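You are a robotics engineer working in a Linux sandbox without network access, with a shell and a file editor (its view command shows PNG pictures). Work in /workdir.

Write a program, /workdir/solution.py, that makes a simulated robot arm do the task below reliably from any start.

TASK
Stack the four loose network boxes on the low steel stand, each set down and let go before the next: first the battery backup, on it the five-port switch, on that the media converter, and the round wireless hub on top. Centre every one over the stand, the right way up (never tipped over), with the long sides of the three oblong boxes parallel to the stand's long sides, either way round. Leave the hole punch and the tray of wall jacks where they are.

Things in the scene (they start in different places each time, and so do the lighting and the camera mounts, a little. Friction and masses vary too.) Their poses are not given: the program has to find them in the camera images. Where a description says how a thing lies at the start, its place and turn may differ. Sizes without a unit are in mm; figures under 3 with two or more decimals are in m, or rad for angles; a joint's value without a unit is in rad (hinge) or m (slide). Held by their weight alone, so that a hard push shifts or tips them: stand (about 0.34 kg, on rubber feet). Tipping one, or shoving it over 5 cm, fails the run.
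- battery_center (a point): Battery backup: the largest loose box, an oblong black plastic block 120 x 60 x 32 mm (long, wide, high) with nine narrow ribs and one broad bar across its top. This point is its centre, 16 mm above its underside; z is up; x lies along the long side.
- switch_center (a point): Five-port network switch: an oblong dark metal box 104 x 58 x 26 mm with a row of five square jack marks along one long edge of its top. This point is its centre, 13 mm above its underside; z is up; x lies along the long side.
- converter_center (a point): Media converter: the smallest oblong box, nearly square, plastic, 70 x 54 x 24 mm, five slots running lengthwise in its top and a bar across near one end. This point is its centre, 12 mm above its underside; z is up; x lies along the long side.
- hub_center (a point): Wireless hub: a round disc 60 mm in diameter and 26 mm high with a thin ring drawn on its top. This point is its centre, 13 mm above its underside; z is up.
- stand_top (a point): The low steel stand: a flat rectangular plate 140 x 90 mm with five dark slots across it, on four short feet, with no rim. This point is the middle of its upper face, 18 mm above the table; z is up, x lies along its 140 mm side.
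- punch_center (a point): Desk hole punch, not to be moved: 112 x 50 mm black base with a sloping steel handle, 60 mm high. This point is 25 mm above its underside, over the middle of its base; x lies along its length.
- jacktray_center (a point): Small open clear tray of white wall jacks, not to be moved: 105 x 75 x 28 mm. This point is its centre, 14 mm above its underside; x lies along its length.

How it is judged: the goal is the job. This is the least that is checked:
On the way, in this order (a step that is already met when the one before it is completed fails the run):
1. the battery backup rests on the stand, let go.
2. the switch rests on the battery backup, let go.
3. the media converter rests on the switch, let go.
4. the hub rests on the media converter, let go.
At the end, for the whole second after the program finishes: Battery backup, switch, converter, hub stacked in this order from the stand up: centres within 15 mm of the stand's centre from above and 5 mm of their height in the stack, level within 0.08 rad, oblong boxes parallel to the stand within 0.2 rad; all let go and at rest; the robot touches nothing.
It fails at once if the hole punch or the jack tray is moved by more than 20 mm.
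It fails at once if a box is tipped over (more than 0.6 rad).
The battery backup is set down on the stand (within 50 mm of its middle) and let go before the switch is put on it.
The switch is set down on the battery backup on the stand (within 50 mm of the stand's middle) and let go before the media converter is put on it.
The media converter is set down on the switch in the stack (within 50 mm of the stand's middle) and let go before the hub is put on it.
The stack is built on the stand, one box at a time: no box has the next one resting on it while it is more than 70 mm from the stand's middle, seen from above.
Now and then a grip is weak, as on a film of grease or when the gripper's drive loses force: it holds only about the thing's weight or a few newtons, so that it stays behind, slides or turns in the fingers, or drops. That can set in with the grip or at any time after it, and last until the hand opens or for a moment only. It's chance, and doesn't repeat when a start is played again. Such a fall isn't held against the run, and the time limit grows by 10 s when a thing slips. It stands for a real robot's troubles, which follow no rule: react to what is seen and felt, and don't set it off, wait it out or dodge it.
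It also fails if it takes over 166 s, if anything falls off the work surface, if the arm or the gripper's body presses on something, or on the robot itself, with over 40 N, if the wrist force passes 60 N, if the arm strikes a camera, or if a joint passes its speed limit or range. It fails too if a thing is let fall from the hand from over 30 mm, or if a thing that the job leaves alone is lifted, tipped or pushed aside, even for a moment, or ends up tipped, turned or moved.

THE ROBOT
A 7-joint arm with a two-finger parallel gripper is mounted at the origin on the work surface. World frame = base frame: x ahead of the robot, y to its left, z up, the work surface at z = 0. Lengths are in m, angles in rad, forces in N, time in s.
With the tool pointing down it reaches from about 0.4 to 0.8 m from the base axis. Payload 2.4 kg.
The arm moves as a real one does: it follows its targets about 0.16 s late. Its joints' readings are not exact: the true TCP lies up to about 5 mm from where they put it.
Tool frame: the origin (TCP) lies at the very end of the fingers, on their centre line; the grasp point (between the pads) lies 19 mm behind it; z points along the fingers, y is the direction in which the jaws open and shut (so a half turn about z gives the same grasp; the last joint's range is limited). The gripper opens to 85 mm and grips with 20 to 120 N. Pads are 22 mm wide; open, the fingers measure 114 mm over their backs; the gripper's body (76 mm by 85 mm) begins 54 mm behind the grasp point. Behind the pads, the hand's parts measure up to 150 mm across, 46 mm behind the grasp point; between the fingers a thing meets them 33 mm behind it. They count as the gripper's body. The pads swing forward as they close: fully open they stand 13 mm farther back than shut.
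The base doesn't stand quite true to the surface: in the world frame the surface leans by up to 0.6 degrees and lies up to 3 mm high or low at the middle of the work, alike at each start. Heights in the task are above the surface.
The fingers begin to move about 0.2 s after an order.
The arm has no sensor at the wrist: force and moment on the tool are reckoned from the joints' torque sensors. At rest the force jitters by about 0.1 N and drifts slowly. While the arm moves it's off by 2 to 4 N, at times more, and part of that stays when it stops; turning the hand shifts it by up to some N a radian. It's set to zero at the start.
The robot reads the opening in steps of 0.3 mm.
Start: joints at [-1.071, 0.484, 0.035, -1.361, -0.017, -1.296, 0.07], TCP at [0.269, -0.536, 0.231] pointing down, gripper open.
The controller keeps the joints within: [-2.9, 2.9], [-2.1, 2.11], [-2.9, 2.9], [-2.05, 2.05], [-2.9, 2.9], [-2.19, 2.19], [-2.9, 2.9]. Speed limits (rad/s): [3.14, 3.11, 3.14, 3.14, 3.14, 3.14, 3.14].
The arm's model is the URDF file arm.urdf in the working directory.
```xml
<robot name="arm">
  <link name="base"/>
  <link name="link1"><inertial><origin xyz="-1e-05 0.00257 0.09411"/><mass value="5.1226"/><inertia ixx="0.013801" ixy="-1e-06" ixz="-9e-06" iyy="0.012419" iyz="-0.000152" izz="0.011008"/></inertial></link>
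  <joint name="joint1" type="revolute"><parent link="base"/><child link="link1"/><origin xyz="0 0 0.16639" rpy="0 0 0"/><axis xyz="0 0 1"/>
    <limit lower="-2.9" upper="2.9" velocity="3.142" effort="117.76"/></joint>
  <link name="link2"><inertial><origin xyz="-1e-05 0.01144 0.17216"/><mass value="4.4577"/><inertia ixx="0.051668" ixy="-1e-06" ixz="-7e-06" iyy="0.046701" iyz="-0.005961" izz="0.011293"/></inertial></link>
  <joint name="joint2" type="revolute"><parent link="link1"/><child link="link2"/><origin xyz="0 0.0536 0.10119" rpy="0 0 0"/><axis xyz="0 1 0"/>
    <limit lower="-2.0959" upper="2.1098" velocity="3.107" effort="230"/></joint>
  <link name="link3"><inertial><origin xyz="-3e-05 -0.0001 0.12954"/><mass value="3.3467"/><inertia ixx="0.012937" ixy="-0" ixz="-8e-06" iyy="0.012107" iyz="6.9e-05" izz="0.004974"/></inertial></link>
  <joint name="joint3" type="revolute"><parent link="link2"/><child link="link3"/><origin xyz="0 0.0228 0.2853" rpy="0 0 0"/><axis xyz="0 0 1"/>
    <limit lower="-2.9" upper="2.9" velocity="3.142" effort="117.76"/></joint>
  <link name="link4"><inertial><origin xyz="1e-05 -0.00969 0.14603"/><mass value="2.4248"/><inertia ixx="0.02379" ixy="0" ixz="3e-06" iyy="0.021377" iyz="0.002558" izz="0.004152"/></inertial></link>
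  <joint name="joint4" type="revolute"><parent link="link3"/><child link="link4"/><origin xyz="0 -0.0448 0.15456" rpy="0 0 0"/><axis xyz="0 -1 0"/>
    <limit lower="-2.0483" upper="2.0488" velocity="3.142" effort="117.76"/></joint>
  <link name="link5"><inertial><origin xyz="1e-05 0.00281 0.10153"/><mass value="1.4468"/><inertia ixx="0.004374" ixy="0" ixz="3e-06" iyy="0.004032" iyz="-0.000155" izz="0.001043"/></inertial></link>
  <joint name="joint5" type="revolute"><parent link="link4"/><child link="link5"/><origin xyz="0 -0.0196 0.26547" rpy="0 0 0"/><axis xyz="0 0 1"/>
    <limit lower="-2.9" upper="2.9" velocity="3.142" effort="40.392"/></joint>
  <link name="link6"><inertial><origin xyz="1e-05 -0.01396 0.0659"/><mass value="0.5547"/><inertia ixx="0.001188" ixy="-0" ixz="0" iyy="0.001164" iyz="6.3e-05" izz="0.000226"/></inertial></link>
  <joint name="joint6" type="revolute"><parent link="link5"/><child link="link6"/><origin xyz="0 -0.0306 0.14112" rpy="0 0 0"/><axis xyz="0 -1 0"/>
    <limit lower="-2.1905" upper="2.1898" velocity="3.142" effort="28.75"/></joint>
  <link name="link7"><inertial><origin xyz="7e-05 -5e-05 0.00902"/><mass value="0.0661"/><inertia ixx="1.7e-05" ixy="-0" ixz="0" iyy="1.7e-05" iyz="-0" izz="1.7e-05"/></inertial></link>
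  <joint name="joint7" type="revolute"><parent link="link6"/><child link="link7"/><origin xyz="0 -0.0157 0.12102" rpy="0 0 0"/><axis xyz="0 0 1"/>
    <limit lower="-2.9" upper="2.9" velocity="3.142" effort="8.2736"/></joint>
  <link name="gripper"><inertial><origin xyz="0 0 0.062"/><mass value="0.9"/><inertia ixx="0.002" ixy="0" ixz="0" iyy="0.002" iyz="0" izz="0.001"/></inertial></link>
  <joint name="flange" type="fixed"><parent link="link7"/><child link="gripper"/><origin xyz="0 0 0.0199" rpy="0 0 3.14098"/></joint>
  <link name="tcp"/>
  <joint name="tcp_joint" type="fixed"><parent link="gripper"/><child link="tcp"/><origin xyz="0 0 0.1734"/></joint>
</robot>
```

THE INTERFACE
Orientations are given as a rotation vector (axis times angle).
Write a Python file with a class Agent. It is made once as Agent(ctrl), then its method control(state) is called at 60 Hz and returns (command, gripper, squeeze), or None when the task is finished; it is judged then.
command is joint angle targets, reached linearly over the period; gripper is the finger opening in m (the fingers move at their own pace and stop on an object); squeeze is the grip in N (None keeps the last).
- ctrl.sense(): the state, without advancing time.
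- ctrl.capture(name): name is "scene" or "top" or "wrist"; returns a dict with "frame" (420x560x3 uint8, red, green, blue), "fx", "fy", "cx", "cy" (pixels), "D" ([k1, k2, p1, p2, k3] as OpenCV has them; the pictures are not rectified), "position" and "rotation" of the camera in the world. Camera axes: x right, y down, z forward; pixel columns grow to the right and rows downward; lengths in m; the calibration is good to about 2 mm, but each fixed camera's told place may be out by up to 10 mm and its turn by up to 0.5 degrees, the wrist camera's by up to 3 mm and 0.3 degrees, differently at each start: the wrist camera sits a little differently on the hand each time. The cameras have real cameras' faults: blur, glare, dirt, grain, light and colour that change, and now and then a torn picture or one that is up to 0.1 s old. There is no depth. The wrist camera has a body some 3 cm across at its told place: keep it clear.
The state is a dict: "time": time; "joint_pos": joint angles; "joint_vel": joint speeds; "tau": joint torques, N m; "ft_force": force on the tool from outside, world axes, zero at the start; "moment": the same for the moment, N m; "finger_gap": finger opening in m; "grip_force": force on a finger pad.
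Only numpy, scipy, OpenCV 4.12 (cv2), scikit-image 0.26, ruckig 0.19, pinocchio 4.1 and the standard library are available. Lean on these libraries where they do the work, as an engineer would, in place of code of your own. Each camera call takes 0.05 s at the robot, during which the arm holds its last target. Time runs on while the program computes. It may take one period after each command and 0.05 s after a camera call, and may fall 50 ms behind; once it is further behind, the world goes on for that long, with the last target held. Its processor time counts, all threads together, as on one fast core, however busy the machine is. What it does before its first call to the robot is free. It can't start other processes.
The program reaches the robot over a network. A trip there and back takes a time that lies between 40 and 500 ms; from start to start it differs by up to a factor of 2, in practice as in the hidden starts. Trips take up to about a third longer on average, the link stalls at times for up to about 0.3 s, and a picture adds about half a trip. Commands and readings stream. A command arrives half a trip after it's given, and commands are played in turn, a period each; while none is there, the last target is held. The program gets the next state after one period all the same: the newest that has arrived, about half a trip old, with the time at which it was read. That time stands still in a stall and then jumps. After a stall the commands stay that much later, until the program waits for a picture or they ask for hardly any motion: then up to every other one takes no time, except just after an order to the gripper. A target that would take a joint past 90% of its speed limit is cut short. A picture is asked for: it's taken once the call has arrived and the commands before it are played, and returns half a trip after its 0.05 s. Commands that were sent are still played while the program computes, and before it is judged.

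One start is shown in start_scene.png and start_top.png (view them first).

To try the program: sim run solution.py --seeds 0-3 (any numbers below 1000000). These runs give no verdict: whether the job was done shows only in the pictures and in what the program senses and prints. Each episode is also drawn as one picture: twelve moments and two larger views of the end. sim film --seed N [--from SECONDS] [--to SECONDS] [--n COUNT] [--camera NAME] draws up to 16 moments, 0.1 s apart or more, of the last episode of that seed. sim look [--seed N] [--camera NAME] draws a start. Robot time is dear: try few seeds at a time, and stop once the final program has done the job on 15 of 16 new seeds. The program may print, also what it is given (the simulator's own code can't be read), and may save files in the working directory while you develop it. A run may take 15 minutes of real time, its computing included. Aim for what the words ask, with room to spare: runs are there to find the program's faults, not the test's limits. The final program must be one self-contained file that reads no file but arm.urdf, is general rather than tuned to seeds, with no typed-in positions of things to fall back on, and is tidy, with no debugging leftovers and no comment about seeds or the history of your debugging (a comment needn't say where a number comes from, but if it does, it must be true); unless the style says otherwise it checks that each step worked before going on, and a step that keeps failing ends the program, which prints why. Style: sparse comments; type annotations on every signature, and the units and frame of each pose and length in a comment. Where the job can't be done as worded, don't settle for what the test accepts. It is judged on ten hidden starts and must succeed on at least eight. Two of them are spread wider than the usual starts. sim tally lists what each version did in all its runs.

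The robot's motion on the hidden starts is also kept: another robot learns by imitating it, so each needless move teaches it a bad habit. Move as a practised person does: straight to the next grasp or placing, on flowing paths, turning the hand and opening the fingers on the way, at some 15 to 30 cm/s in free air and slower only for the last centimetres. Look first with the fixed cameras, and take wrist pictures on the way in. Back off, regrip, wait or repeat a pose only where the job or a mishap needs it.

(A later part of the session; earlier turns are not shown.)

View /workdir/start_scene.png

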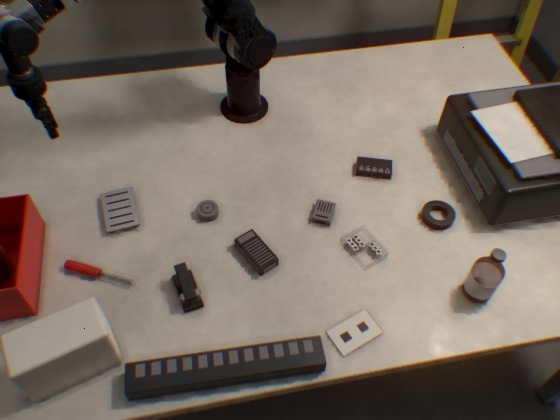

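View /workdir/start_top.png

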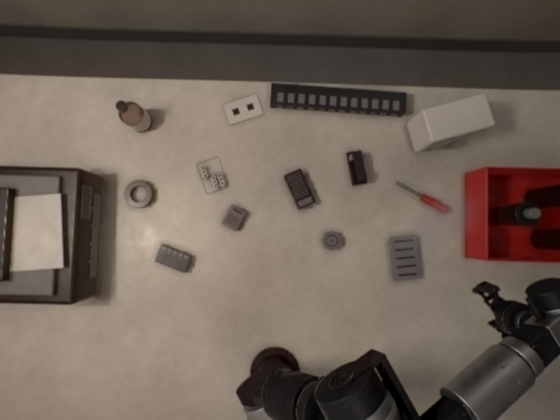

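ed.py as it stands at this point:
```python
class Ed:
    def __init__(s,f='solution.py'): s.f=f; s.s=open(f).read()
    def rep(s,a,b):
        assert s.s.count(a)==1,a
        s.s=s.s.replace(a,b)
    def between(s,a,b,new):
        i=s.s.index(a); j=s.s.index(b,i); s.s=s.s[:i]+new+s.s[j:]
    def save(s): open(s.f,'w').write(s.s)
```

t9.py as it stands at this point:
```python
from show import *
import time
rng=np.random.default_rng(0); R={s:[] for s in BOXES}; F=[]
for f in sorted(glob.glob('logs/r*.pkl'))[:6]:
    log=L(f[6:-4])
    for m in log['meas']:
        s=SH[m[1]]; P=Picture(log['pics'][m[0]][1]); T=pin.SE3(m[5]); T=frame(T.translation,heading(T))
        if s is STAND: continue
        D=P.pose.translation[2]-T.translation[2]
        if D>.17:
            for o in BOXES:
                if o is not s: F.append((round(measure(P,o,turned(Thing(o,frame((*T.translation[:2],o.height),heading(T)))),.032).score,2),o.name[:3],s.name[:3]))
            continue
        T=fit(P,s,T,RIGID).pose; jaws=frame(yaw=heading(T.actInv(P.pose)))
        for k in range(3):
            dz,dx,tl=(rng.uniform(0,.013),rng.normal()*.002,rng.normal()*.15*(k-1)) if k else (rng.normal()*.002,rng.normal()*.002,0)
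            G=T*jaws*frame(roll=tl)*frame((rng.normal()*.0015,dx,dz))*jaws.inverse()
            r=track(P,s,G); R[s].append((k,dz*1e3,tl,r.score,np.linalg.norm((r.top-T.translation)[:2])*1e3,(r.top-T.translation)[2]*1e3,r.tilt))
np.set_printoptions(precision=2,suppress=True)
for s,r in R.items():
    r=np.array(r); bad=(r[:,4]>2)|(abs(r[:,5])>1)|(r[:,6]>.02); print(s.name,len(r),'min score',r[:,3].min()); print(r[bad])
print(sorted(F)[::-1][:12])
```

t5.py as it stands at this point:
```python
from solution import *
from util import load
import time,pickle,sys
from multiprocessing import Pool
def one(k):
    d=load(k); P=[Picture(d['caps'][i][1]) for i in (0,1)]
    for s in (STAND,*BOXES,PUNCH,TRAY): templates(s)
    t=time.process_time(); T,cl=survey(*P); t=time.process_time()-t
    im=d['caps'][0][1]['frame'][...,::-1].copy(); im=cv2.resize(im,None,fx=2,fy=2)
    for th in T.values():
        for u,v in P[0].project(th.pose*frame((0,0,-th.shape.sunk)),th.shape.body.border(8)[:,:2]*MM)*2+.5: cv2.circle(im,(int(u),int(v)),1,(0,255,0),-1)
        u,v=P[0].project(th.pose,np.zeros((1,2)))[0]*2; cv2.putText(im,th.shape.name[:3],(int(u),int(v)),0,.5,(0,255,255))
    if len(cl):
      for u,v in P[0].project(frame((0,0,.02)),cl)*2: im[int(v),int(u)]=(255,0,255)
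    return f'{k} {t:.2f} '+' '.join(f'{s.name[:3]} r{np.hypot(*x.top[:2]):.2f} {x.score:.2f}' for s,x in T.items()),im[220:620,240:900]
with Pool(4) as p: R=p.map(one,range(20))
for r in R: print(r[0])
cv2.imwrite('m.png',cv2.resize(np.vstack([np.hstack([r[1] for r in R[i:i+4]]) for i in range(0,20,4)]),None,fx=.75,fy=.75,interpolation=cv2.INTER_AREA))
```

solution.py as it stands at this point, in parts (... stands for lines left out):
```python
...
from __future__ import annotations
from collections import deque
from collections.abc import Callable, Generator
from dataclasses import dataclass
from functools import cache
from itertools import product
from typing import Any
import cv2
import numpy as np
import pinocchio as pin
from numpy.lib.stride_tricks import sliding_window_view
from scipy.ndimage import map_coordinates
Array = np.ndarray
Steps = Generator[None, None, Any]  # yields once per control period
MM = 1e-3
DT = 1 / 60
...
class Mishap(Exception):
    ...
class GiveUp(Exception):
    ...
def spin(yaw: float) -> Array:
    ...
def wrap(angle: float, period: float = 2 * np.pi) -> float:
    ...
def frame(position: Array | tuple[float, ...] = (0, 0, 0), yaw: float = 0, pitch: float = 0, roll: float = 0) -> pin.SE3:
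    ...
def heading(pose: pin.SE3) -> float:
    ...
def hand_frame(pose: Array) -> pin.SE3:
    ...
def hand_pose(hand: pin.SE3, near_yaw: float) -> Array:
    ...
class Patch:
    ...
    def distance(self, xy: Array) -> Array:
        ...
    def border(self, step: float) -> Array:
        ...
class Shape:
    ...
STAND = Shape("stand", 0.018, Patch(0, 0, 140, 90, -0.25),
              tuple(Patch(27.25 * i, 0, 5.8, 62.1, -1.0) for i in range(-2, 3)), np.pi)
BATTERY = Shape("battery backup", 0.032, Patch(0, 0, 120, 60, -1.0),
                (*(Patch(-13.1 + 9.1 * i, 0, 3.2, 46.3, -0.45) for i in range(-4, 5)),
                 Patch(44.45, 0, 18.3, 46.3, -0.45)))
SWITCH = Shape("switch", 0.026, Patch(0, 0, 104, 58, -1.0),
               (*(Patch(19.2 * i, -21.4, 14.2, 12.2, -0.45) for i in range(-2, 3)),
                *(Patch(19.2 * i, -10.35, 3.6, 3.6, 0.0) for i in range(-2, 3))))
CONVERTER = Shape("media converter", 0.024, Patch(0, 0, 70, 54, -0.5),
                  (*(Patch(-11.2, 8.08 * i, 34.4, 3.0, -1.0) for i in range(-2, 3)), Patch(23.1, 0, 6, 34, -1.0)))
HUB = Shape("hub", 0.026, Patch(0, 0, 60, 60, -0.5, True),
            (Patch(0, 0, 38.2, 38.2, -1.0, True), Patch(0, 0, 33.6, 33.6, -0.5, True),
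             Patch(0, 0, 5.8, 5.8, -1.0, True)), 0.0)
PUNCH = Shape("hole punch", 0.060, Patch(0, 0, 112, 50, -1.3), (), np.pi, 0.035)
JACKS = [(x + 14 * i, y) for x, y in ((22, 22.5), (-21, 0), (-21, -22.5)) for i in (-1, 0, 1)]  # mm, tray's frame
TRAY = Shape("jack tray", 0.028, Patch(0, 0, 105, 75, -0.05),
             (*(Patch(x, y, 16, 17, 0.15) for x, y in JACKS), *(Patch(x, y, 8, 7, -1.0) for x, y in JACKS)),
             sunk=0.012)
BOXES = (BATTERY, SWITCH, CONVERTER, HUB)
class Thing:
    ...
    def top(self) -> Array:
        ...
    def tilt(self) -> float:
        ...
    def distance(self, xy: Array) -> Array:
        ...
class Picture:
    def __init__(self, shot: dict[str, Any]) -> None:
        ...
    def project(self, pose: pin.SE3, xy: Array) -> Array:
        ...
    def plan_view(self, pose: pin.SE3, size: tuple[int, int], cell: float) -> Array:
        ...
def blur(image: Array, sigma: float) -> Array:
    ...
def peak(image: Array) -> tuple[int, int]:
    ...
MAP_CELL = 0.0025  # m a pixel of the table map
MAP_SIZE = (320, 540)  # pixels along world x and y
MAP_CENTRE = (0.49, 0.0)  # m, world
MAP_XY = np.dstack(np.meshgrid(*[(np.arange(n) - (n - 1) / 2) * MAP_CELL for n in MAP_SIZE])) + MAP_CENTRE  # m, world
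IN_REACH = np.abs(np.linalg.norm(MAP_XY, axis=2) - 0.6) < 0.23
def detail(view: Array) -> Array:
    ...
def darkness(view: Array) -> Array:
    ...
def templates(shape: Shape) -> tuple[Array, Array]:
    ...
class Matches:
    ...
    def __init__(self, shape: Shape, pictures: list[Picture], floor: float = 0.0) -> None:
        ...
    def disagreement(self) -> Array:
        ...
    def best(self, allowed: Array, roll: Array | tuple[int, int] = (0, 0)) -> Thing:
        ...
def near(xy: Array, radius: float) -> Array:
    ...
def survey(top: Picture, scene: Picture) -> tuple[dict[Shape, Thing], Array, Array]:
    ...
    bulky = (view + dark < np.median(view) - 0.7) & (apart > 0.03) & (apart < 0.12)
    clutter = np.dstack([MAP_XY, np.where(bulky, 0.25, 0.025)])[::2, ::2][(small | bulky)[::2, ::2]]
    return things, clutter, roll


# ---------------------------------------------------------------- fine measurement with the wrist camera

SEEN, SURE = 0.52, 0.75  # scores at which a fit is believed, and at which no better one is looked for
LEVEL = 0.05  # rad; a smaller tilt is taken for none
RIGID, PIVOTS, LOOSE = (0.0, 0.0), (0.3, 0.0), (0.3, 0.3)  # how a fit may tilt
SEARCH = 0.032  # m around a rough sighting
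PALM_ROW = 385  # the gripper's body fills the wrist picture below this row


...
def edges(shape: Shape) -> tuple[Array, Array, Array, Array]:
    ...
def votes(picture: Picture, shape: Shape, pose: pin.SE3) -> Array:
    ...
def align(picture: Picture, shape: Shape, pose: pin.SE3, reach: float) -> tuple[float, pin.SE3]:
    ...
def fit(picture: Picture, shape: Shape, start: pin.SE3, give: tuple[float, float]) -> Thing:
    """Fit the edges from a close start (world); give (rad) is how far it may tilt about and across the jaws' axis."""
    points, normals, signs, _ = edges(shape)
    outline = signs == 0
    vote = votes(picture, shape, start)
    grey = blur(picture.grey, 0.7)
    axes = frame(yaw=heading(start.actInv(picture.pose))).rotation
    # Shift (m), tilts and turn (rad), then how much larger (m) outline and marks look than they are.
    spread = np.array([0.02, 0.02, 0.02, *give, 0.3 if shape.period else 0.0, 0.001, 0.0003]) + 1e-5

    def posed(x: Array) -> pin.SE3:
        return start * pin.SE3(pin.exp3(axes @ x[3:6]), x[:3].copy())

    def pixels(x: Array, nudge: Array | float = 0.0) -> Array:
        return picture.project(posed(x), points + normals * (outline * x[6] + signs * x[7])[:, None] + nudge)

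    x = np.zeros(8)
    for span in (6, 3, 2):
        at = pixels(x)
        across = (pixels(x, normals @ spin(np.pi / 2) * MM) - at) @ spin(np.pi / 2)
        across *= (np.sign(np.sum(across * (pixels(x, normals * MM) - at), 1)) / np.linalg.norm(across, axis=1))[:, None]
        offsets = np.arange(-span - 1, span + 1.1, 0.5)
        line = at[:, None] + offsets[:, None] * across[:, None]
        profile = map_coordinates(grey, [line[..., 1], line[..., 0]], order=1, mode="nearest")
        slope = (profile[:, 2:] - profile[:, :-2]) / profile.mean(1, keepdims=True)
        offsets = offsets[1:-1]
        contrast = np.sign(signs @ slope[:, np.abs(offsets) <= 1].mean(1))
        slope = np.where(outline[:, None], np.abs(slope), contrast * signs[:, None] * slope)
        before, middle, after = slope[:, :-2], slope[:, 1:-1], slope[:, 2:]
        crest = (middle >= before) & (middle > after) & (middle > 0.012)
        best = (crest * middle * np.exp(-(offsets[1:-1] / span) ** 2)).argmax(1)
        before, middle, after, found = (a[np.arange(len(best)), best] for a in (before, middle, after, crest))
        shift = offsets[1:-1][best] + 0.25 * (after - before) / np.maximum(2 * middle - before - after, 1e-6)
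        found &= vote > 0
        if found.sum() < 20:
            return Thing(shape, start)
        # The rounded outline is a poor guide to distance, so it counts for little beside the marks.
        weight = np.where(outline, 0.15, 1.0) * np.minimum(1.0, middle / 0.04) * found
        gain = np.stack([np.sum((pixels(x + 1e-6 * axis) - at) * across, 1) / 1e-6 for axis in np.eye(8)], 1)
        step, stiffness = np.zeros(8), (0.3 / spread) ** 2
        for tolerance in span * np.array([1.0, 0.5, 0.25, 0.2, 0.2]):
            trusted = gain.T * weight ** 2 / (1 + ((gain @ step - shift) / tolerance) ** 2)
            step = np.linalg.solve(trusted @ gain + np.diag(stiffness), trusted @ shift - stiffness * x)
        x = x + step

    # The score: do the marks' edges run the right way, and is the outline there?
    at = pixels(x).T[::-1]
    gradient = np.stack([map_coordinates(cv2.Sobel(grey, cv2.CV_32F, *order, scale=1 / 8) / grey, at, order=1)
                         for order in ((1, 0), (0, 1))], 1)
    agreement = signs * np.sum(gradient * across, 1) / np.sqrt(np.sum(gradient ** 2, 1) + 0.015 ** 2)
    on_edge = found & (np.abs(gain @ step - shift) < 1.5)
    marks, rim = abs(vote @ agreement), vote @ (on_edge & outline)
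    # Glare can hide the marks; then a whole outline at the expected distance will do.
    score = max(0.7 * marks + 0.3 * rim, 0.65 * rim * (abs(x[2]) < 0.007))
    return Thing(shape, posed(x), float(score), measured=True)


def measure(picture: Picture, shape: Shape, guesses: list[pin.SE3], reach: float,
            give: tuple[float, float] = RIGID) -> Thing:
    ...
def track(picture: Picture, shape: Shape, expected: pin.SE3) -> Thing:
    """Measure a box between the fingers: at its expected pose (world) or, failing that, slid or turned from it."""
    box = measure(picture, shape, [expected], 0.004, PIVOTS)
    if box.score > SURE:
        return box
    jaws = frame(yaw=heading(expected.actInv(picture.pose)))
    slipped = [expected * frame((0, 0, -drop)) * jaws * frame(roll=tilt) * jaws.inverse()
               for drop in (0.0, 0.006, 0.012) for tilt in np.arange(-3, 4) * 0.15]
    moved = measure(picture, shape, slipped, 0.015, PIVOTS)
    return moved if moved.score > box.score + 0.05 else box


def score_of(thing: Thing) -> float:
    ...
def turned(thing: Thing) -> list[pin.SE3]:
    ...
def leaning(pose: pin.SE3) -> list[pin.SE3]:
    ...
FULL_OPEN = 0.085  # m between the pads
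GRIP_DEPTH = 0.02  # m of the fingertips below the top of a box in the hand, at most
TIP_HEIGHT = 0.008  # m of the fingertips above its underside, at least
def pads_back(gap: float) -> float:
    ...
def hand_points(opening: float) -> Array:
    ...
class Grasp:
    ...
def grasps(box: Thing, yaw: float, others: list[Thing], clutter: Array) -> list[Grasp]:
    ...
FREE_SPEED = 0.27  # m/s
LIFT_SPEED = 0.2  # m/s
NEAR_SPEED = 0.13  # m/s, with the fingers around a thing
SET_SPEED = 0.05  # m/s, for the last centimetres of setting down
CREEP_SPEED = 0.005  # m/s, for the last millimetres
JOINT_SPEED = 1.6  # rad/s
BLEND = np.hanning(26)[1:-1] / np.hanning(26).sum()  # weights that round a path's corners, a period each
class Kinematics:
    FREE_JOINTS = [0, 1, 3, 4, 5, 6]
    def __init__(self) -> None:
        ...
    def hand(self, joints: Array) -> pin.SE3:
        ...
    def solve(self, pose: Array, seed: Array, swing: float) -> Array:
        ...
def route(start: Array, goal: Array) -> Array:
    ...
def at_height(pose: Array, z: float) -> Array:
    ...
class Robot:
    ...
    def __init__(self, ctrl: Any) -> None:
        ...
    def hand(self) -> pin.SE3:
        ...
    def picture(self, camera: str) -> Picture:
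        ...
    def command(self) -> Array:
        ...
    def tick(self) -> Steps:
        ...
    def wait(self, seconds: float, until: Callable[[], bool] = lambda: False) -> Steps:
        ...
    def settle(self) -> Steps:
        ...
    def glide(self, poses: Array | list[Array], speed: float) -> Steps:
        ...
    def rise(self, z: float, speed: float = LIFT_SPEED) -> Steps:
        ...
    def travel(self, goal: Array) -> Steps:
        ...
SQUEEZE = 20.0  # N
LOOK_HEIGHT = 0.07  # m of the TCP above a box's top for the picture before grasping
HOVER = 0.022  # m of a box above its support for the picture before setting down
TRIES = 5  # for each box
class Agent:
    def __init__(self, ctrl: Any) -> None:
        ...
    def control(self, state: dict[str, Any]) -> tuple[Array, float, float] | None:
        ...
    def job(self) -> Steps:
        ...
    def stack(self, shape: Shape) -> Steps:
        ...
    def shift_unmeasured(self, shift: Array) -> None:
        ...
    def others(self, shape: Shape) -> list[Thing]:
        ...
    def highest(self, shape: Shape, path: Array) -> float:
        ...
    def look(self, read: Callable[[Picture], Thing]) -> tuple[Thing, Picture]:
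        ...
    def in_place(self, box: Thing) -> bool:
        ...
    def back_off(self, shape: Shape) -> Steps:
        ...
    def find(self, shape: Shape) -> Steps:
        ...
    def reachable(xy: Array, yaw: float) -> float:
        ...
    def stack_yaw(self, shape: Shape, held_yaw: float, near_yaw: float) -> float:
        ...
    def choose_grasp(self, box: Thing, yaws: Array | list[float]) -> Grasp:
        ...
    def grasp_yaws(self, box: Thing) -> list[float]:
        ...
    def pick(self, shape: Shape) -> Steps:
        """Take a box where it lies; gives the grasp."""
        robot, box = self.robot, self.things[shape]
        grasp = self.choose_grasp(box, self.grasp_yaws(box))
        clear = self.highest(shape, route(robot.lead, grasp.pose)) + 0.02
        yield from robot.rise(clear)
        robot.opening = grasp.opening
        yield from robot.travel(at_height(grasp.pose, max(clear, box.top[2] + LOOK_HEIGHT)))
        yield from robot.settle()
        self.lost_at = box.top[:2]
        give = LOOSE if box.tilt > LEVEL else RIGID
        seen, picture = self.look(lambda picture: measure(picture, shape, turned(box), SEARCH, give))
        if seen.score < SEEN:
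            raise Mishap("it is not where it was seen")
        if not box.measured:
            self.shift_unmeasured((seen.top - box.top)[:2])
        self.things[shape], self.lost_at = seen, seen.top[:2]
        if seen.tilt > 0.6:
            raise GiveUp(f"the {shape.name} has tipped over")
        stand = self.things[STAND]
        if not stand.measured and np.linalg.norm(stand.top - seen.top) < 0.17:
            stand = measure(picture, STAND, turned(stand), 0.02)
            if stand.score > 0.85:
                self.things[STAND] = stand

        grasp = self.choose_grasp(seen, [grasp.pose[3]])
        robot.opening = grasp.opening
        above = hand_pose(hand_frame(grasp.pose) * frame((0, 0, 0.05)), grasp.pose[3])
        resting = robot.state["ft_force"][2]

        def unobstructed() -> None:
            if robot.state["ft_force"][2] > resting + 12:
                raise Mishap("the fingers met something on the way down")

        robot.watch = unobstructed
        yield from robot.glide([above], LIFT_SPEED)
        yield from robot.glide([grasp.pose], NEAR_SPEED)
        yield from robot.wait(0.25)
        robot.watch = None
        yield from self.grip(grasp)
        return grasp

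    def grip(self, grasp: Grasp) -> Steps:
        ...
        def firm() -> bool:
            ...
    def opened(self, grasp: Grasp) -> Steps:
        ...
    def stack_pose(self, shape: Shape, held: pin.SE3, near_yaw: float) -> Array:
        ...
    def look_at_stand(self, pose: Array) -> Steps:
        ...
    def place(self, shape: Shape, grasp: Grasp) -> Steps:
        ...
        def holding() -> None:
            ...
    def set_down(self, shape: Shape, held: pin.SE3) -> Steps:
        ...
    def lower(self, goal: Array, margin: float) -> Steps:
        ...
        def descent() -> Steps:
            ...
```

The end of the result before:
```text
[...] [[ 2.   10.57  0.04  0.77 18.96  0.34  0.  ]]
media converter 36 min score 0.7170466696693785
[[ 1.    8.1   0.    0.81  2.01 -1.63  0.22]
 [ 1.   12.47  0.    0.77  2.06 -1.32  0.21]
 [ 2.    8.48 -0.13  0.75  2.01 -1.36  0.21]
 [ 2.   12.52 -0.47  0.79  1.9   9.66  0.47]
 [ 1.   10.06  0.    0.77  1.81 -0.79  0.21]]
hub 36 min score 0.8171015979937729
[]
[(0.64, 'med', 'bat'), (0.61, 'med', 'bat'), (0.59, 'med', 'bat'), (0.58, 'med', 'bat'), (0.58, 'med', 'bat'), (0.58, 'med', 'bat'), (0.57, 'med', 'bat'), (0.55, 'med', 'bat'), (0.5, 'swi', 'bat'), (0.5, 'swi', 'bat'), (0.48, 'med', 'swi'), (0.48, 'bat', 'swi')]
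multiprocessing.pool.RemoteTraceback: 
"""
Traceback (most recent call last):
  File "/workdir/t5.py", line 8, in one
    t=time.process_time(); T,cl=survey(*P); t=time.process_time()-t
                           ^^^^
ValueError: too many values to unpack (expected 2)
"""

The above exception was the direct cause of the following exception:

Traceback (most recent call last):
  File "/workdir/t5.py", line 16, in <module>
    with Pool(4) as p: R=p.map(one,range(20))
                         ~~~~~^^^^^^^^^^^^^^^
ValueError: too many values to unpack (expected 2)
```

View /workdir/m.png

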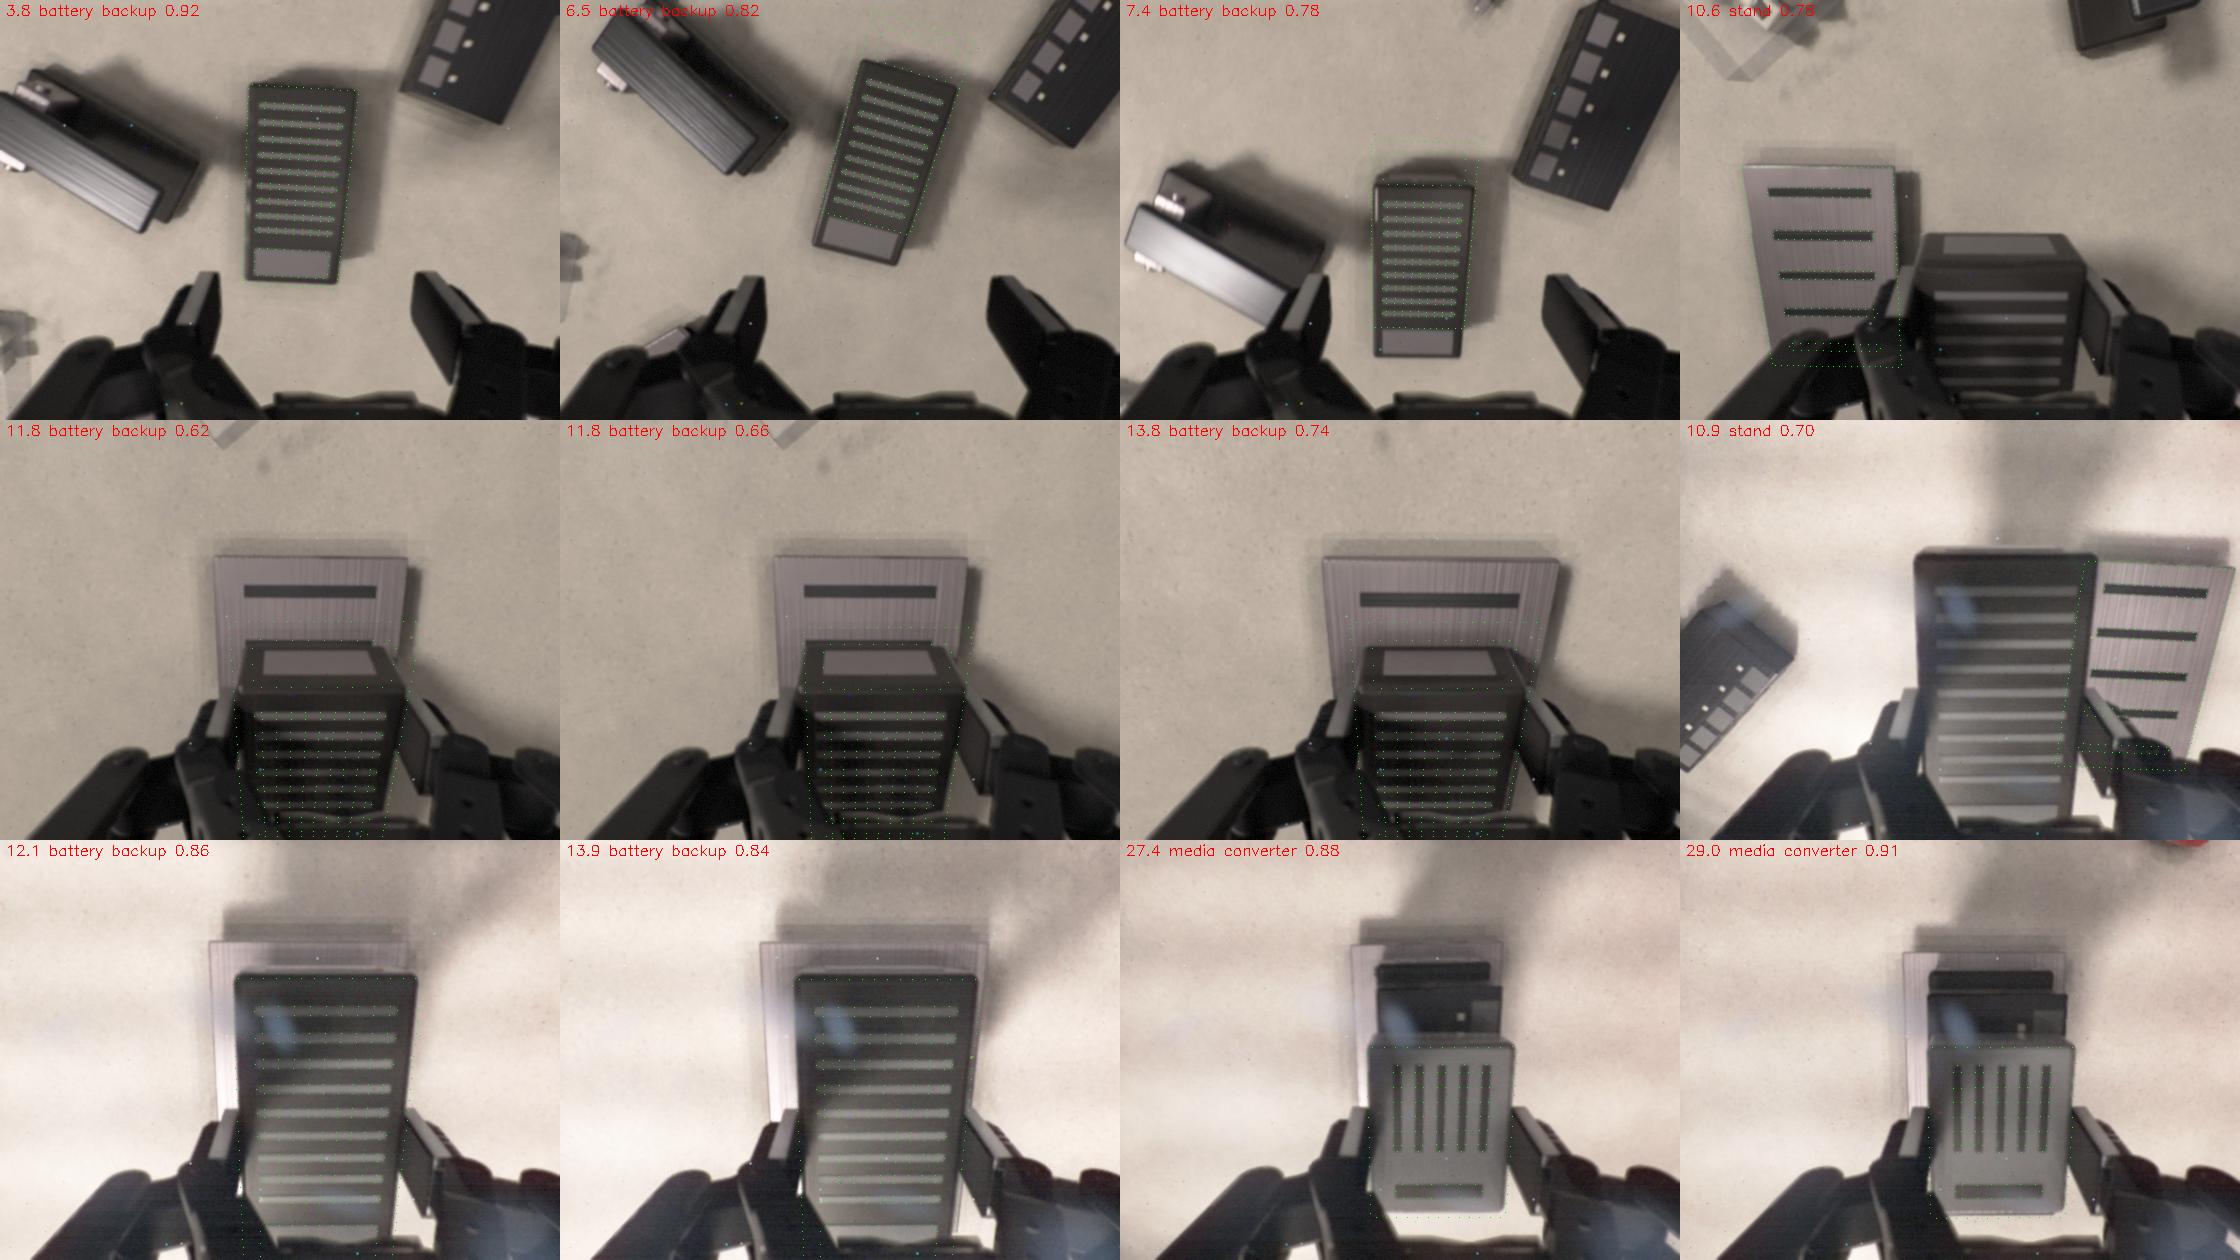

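```bash
cd /workdir; python - <<'E'
from ed import Ed
e=Ed()
e.rep("SEEN, SURE = 0.52, 0.75 ","SEEN, SURE = 0.55, 0.85 ")
e.rep("""    if box.score > SURE:
        return box
""","""    stayed = np.linalg.norm(box.top - expected.translation) < 0.004 and box.tilt < LEVEL
    if stayed and box.score > 0.65:
        return box
""")
e.rep("box.score + 0.05 else box","box.score + 0.05 * stayed else box")
e.rep("for span in (6, 3, 2):","for span in (6, 4, 3, 2):")
e.rep("if stand.score > 0.85:","if stand.score > SURE:")
e.save()
E
mkdir -p bad; mv logs/r19789* bad/; sed -i 's/T,cl=survey(\*P)/T,cl,_=survey(*P); cl=cl[:,:2]/; s/\[:6\]:/:/' t5.py t9.py
export OMP_NUM_THREADS=1 OPENBLAS_NUM_THREADS=1; python t9.py > t9.out & python t5.py >/dev/null; wait; cat t9.out
```

View /workdir/m.png

```text
battery backup 48 min score 0.7714101931263998
[[ 0.   -3.06  0.    0.83  4.61  0.17  0.  ]
 [ 2.    0.23  0.15  0.77  4.74  0.22  0.  ]]
switch 48 min score 0.6491739110009597
[]
media converter 48 min score 0.7170694018146542
[[ 0.    1.09  0.    0.87  1.26  0.57  0.07]
 [ 1.    4.98 -0.    0.87  1.27  0.58  0.07]
 [ 2.   10.96  0.    0.87  1.26  0.58  0.07]]
hub 48 min score 0.8170869519937219
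[]
[(0.64, 'med', 'bat'), (0.63, 'med', 'bat'), (0.61, 'med', 'bat'), (0.6, 'med', 'bat'), (0.6, 'med', 'bat'), (0.59, 'swi', 'bat'), (0.58, 'med', 'bat'), (0.58, 'med', 'bat'), (0.58, 'med', 'bat'), (0.52, 'med', 'swi'), (0.51, 'swi', 'bat'), (0.51, 'med', 'swi')]
```

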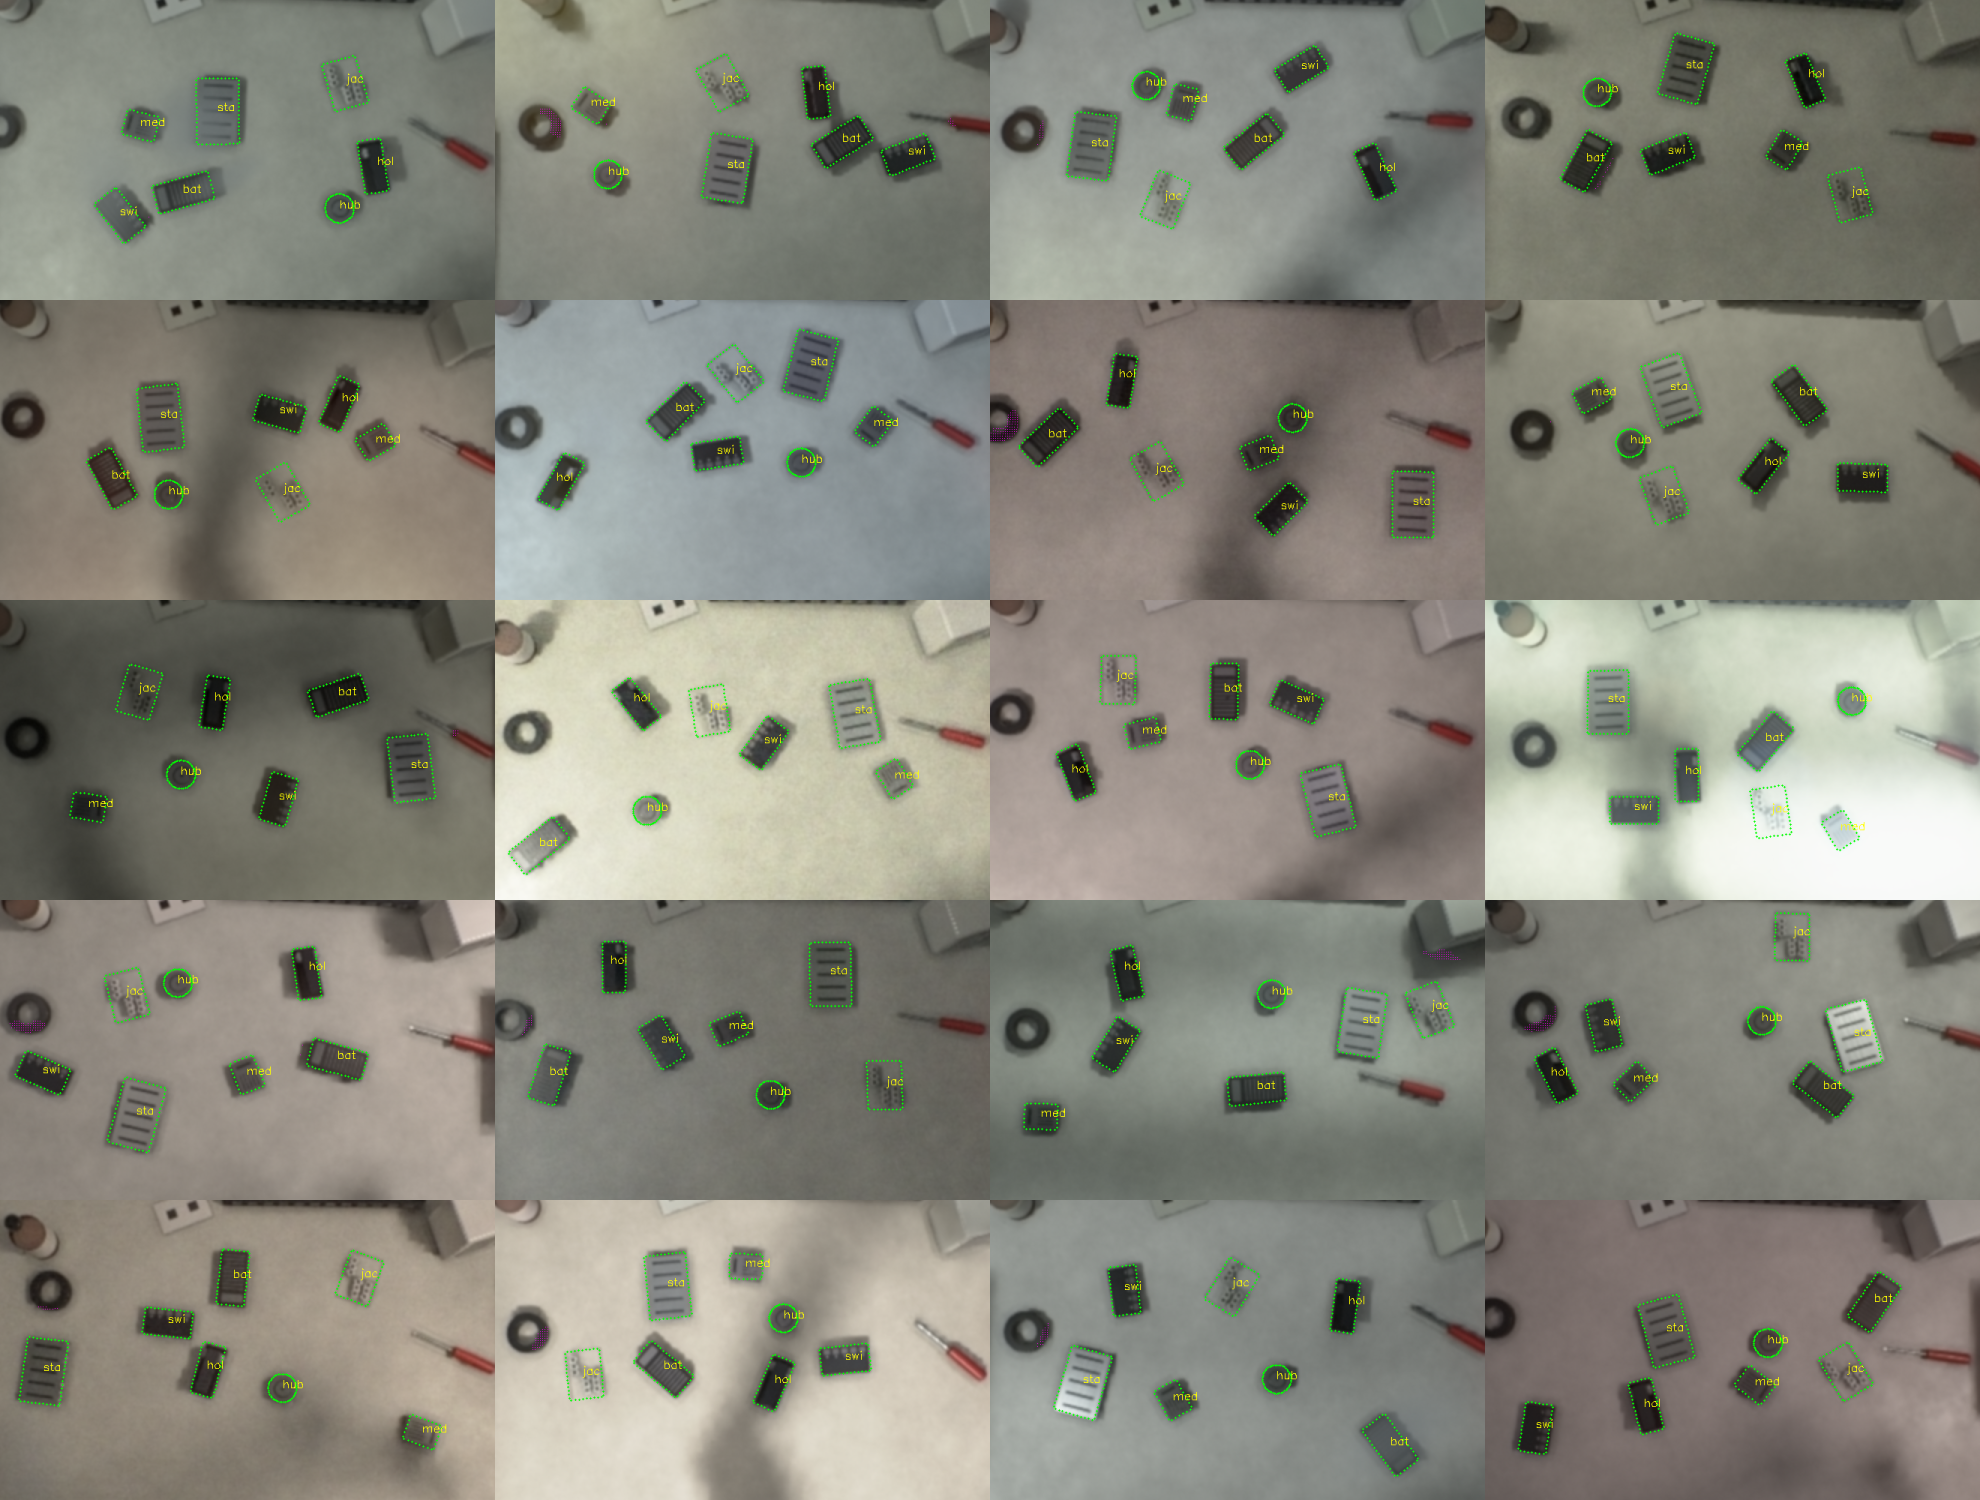

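```bash
cd /workdir; python - <<'E'
from ed import Ed
e=Ed()
e.rep("    marks, rim = abs(vote @ agreement), vote @ (on_edge & outline)\n","    marks, rim = max(vote @ agreement, -0.7 * vote @ agreement), vote @ (on_edge & outline)\n")
e.save()
E
python mkdev.py; cat > inj.txt <<'E'

_B=Agent
class Agent(_B):
    def __init__(s,c):
        super().__init__(c); s.done=set(); s.force=0
        if MODE==0: s.things[CONVERTER].pose=frame((0.58,0.15,0.024))
    def lower(s,goal,m):
        sh=BOXES[([STAND,*BOXES]).index(s.support)]
        if sh not in s.done:
            s.done.add(sh); off=OFF[MODE].get(sh)
            if off=='drop':
                s.force=25; yield from s.robot.wait(.3)
            elif off is not None:
                goal=goal.copy(); goal[:2]+=spin(goal[3])@off; yield from s.robot.glide([at_height(goal,s.robot.lead[2])],.1); yield from s.robot.settle()
        return (yield from super().lower(goal,m))
    def control(s,st):
        r=super().control(st)
        if r is not None and s.force>0:
            s.force-=1; return r[0],0.07 if s.force>15 else r[1],r[2]
        return r
OFF=[{BATTERY:[0,.052],SWITCH:'drop',HUB:[.015,0]},{BATTERY:[.078,0],SWITCH:[-.02,.008],CONVERTER:'drop',HUB:'drop'}]
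E
for m in 0 1; do (cat dev.py inj.txt; echo MODE=$m) > inj$m.py; done; sim run inj0.py --seeds 9; sim run inj1.py --seeds 7
```

```text
seed 9: ran (36.73 s, 1.43 s of it while the program computed)
  peaks (forces smoothed over 0.04 s; joint_speed as a share of its limit): {'wrist_N': 48.06, 'joint_speed': 0.35}
  printed:
    log 20185_24855 t0 1.225
      t5.7 batter sc0.83 top[328.4 408.   27.7] d[-5.9 -8.1 -4.3] yaw2.254 tilt0.000 cpu0.15
      t10.5 stand sc0.91 top[ 592.7 -277.8   19.3] d[-0.2 -4.7  1.3] yaw0.157 tilt0.000 cpu0.04
      t11.6 batter sc0.93 top[ 591.8 -278.5   76.3] d[ 0.9 -2.2  1. ] yaw-2.986 tilt0.000 cpu0.08
      set 1.45s z-goal 0.4 lead 0.4 dF 4.1 gap 59.6 gf 24 True
      t14.6 batter sc0.69 top[ 583.3 -219.    48.7] d[-1.4  7.5 -2.9] yaw-3.100 tilt0.000 cpu0.08
      t14.6 batter sc0.72 top[ 583.2 -217.9   48.5] d[-1.5  8.7 -3.1] yaw-3.091 tilt0.000 cpu0.32
    14.8 s, battery backup: it does not sit squarely on the stack
      t15.8 batter sc0.93 top[ 582.2 -207.3   41.9] d[ 3.5 -1.   9.9] yaw-2.982 tilt0.458 cpu0.14
      t16.6 batter sc0.95 top[ 582.2 -207.3   42. ] d[-0.   0.   0.1] yaw-2.982 tilt0.460 cpu0.07
    19.5 s, battery backup: the fingers closed to 65 mm
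      t20.5 batter sc0.93 top[ 583.  -209.5   42.5] d[-23.2 -13.2  10.5] yaw-2.981 tilt0.506 cpu0.11
      t21.4 batter sc0.93 top[ 583.  -209.4   42.6] d[0.  0.1 0.1] yaw-2.985 tilt0.508 cpu0.09
    24.7 s, battery backup: it slipped out of the fingers
      t25.6 batter sc0.96 top[ 582.3 -205.1   41.7] d[ 3.6 -1.4  9.7] yaw-2.978 tilt0.421 cpu0.14
      t26.5 batter sc0.94 top[ 582.2 -205.4   41.5] d[-0.1 -0.3 -0.2] yaw-2.983 tilt0.417 cpu0.06
    29.9 s, battery backup: it slipped out of the fingers
      t31.0 batter sc0.96 top[ 582.5 -208.3   42.7] d[ 3.7 -2.1 10.7] yaw-2.974 tilt0.474 cpu0.13
      t31.8 batter sc0.94 top[ 582.4 -208.4   42.2] d[-0.1 -0.1 -0.4] yaw-2.982 tilt0.471 cpu0.08
    34.6 s, battery backup: the fingers closed to 64 mm
    stopped: the battery backup could not be stacked in 5 tries
seed 9 drawn, picture: /workdir/pics/film_32_9.png
1 run
seed 7: ran (50.07 s, 1.23 s of it while the program computed)
  peaks (forces smoothed over 0.04 s; joint_speed as a share of its limit): {'wrist_N': 12.26, 'joint_speed': 0.5}
  printed:
    log 20276_26270 t0 1.0917
      t3.9 batter sc0.98 top[ 636.5 -147.6   34. ] d[ 2.3 -8.2  2. ] yaw0.663 tilt0.000 cpu0.07
      t7.0 stand sc0.99 top[644.7 125.4  18.1] d[ 2.4 -0.1  0.1] yaw0.334 tilt0.000 cpu0.04
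      t8.1 batter sc0.93 top[643.6 124.8  73.9] d[-0.2 -0.4 -1.3] yaw0.335 tilt0.000 cpu0.07
      set 1.40s z-goal 1.0 lead 1.0 dF 4.7 gap 59.6 gf 25 True
      t11.2 batter sc0.40 top[722.5 146.5  47.9] d[ 3.6 -4.6 -3.1] yaw0.329 tilt0.239 cpu0.03
      t11.2 batter sc0.95 top[724.6 152.9  46.1] d[ 5.7  1.8 -4.8] yaw0.335 tilt0.261 cpu0.12
    11.3 s, battery backup: it does not sit squarely on the stack
      t12.6 batter sc0.98 top[737.1 157.4  43. ] d[ 0.8  1.2 11. ] yaw0.335 tilt0.240 cpu0.08
      t13.7 batter sc0.99 top[737.  157.7  44.1] d[-0.1  0.3  1.1] yaw0.336 tilt0.236 cpu0.06
      t16.7 batter sc0.93 top[646.3 125.   82.1] d[ 0.1 -0.5  1.3] yaw0.330 tilt0.000 cpu0.05
      set 1.70s z-goal 0.6 lead 0.6 dF 2.3 gap 59.6 gf 25 True
      t18.6 batter sc0.92 top[645.2 125.4  50.8] d[0.2 0.1 0.2] yaw0.337 tilt0.000 cpu0.05
      t21.2 switch sc0.97 top[ 465.5 -284.4   24.6] d[-1.8  0.1 -1.4] yaw1.569 tilt0.000 cpu0.04
      t25.6 switch sc0.86 top[643.9 123.3 105.2] d[1.  0.3 2.1] yaw0.346 tilt0.000 cpu0.04
      set 1.35s z-goal 0.0 lead 0.0 dF 5.1 gap 57.5 gf 24 True
      t28.2 switch sc0.99 top[624.  126.4  76.9] d[0.1 0.  0.2] yaw0.328 tilt0.000 cpu0.06
    28.2 s, switch: it does not sit squarely on the stack
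      t29.1 switch sc0.52 top[656.3 134.7  60.3] d[-14.9  30.9  34.3] yaw0.244 tilt0.592 cpu0.15
      t29.1 switch sc0.93 top[623.8 126.2  79.4] d[27.5 -7.5 33.4] yaw0.327 tilt0.000 cpu0.08
      t30.1 switch sc0.93 top[624.2 126.3  79.1] d[ 0.4  0.1 -0.3] yaw0.327 tilt0.000 cpu0.06
      t32.4 switch sc0.86 top[642.9 125.2  97.8] d[-0.6 -0.4 -3.6] yaw0.334 tilt0.000 cpu0.05
      set 1.52s z-goal -0.4 lead -0.4 dF 3.2 gap 57.5 gf 22 True
      t34.3 switch sc0.93 top[645.3 125.5  76.6] d[0.2 0.1 0.2] yaw0.334 tilt0.000 cpu0.05
      t36.2 media  sc0.95 top[629.1 295.9  22.3] d[ 6.   2.8 -1.7] yaw-1.021 tilt0.000 cpu0.06
      t39.8 media  sc0.90 top[646.1 127.9 128.1] d[ 0.6 -0.2  0.2] yaw0.295 tilt0.000 cpu0.05
      set 0.03s z-goal 22.9 lead 22.9 dF 1.1 gap 55.0 gf 0 False
    40.5 s, media converter: it slipped out of the fingers
      t41.2 media  sc0.45 top[531.9 200.5  10. ] d[ -9.3   1.8 -14. ] yaw-1.732 tilt0.253 cpu0.14
      t41.2 media  sc0.48 top[680.3 128.3  54.7] d[ 1.6  2.  10.7] yaw0.231 tilt0.265 cpu0.14
      t41.2 media  sc0.92 top[645.5 128.2  99.8] d[ 9.2 -3.  25.8] yaw0.327 tilt0.000 cpu0.09
      t42.9 hub sc0.95 top[526.6 205.6  23.6] d[-2.5 -2.8 -2.4] yaw-0.000 tilt0.000 cpu0.03
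      t46.5 hub sc0.93 top[641.1 128.3 152.2] d[ 0.7 -0.1  1.2] yaw-0.003 tilt0.000 cpu0.05
      set 0.05s z-goal 23.8 lead 23.8 dF 1.1 gap 60.7 gf 0 False
    47.1 s, hub: it slipped out of the fingers
      t47.9 hub sc0.65 top[612.3 106.2  47.6] d[ 8.5  5.  21.6] yaw0.000 tilt0.000 cpu0.14
      t47.9 hub sc0.65 top[612.9 106.5  49. ] d[1.6 0.3 3. ] yaw0.000 tilt0.000 cpu0.18
      t47.9 hub sc0.95 top[644.3 124.1 126. ] d[23.  17.9 50. ] yaw-3.142 tilt0.000 cpu0.11
    done: all four boxes are stacked
seed 7 drawn, picture: /workdir/pics/film_33_7.png
1 run
```

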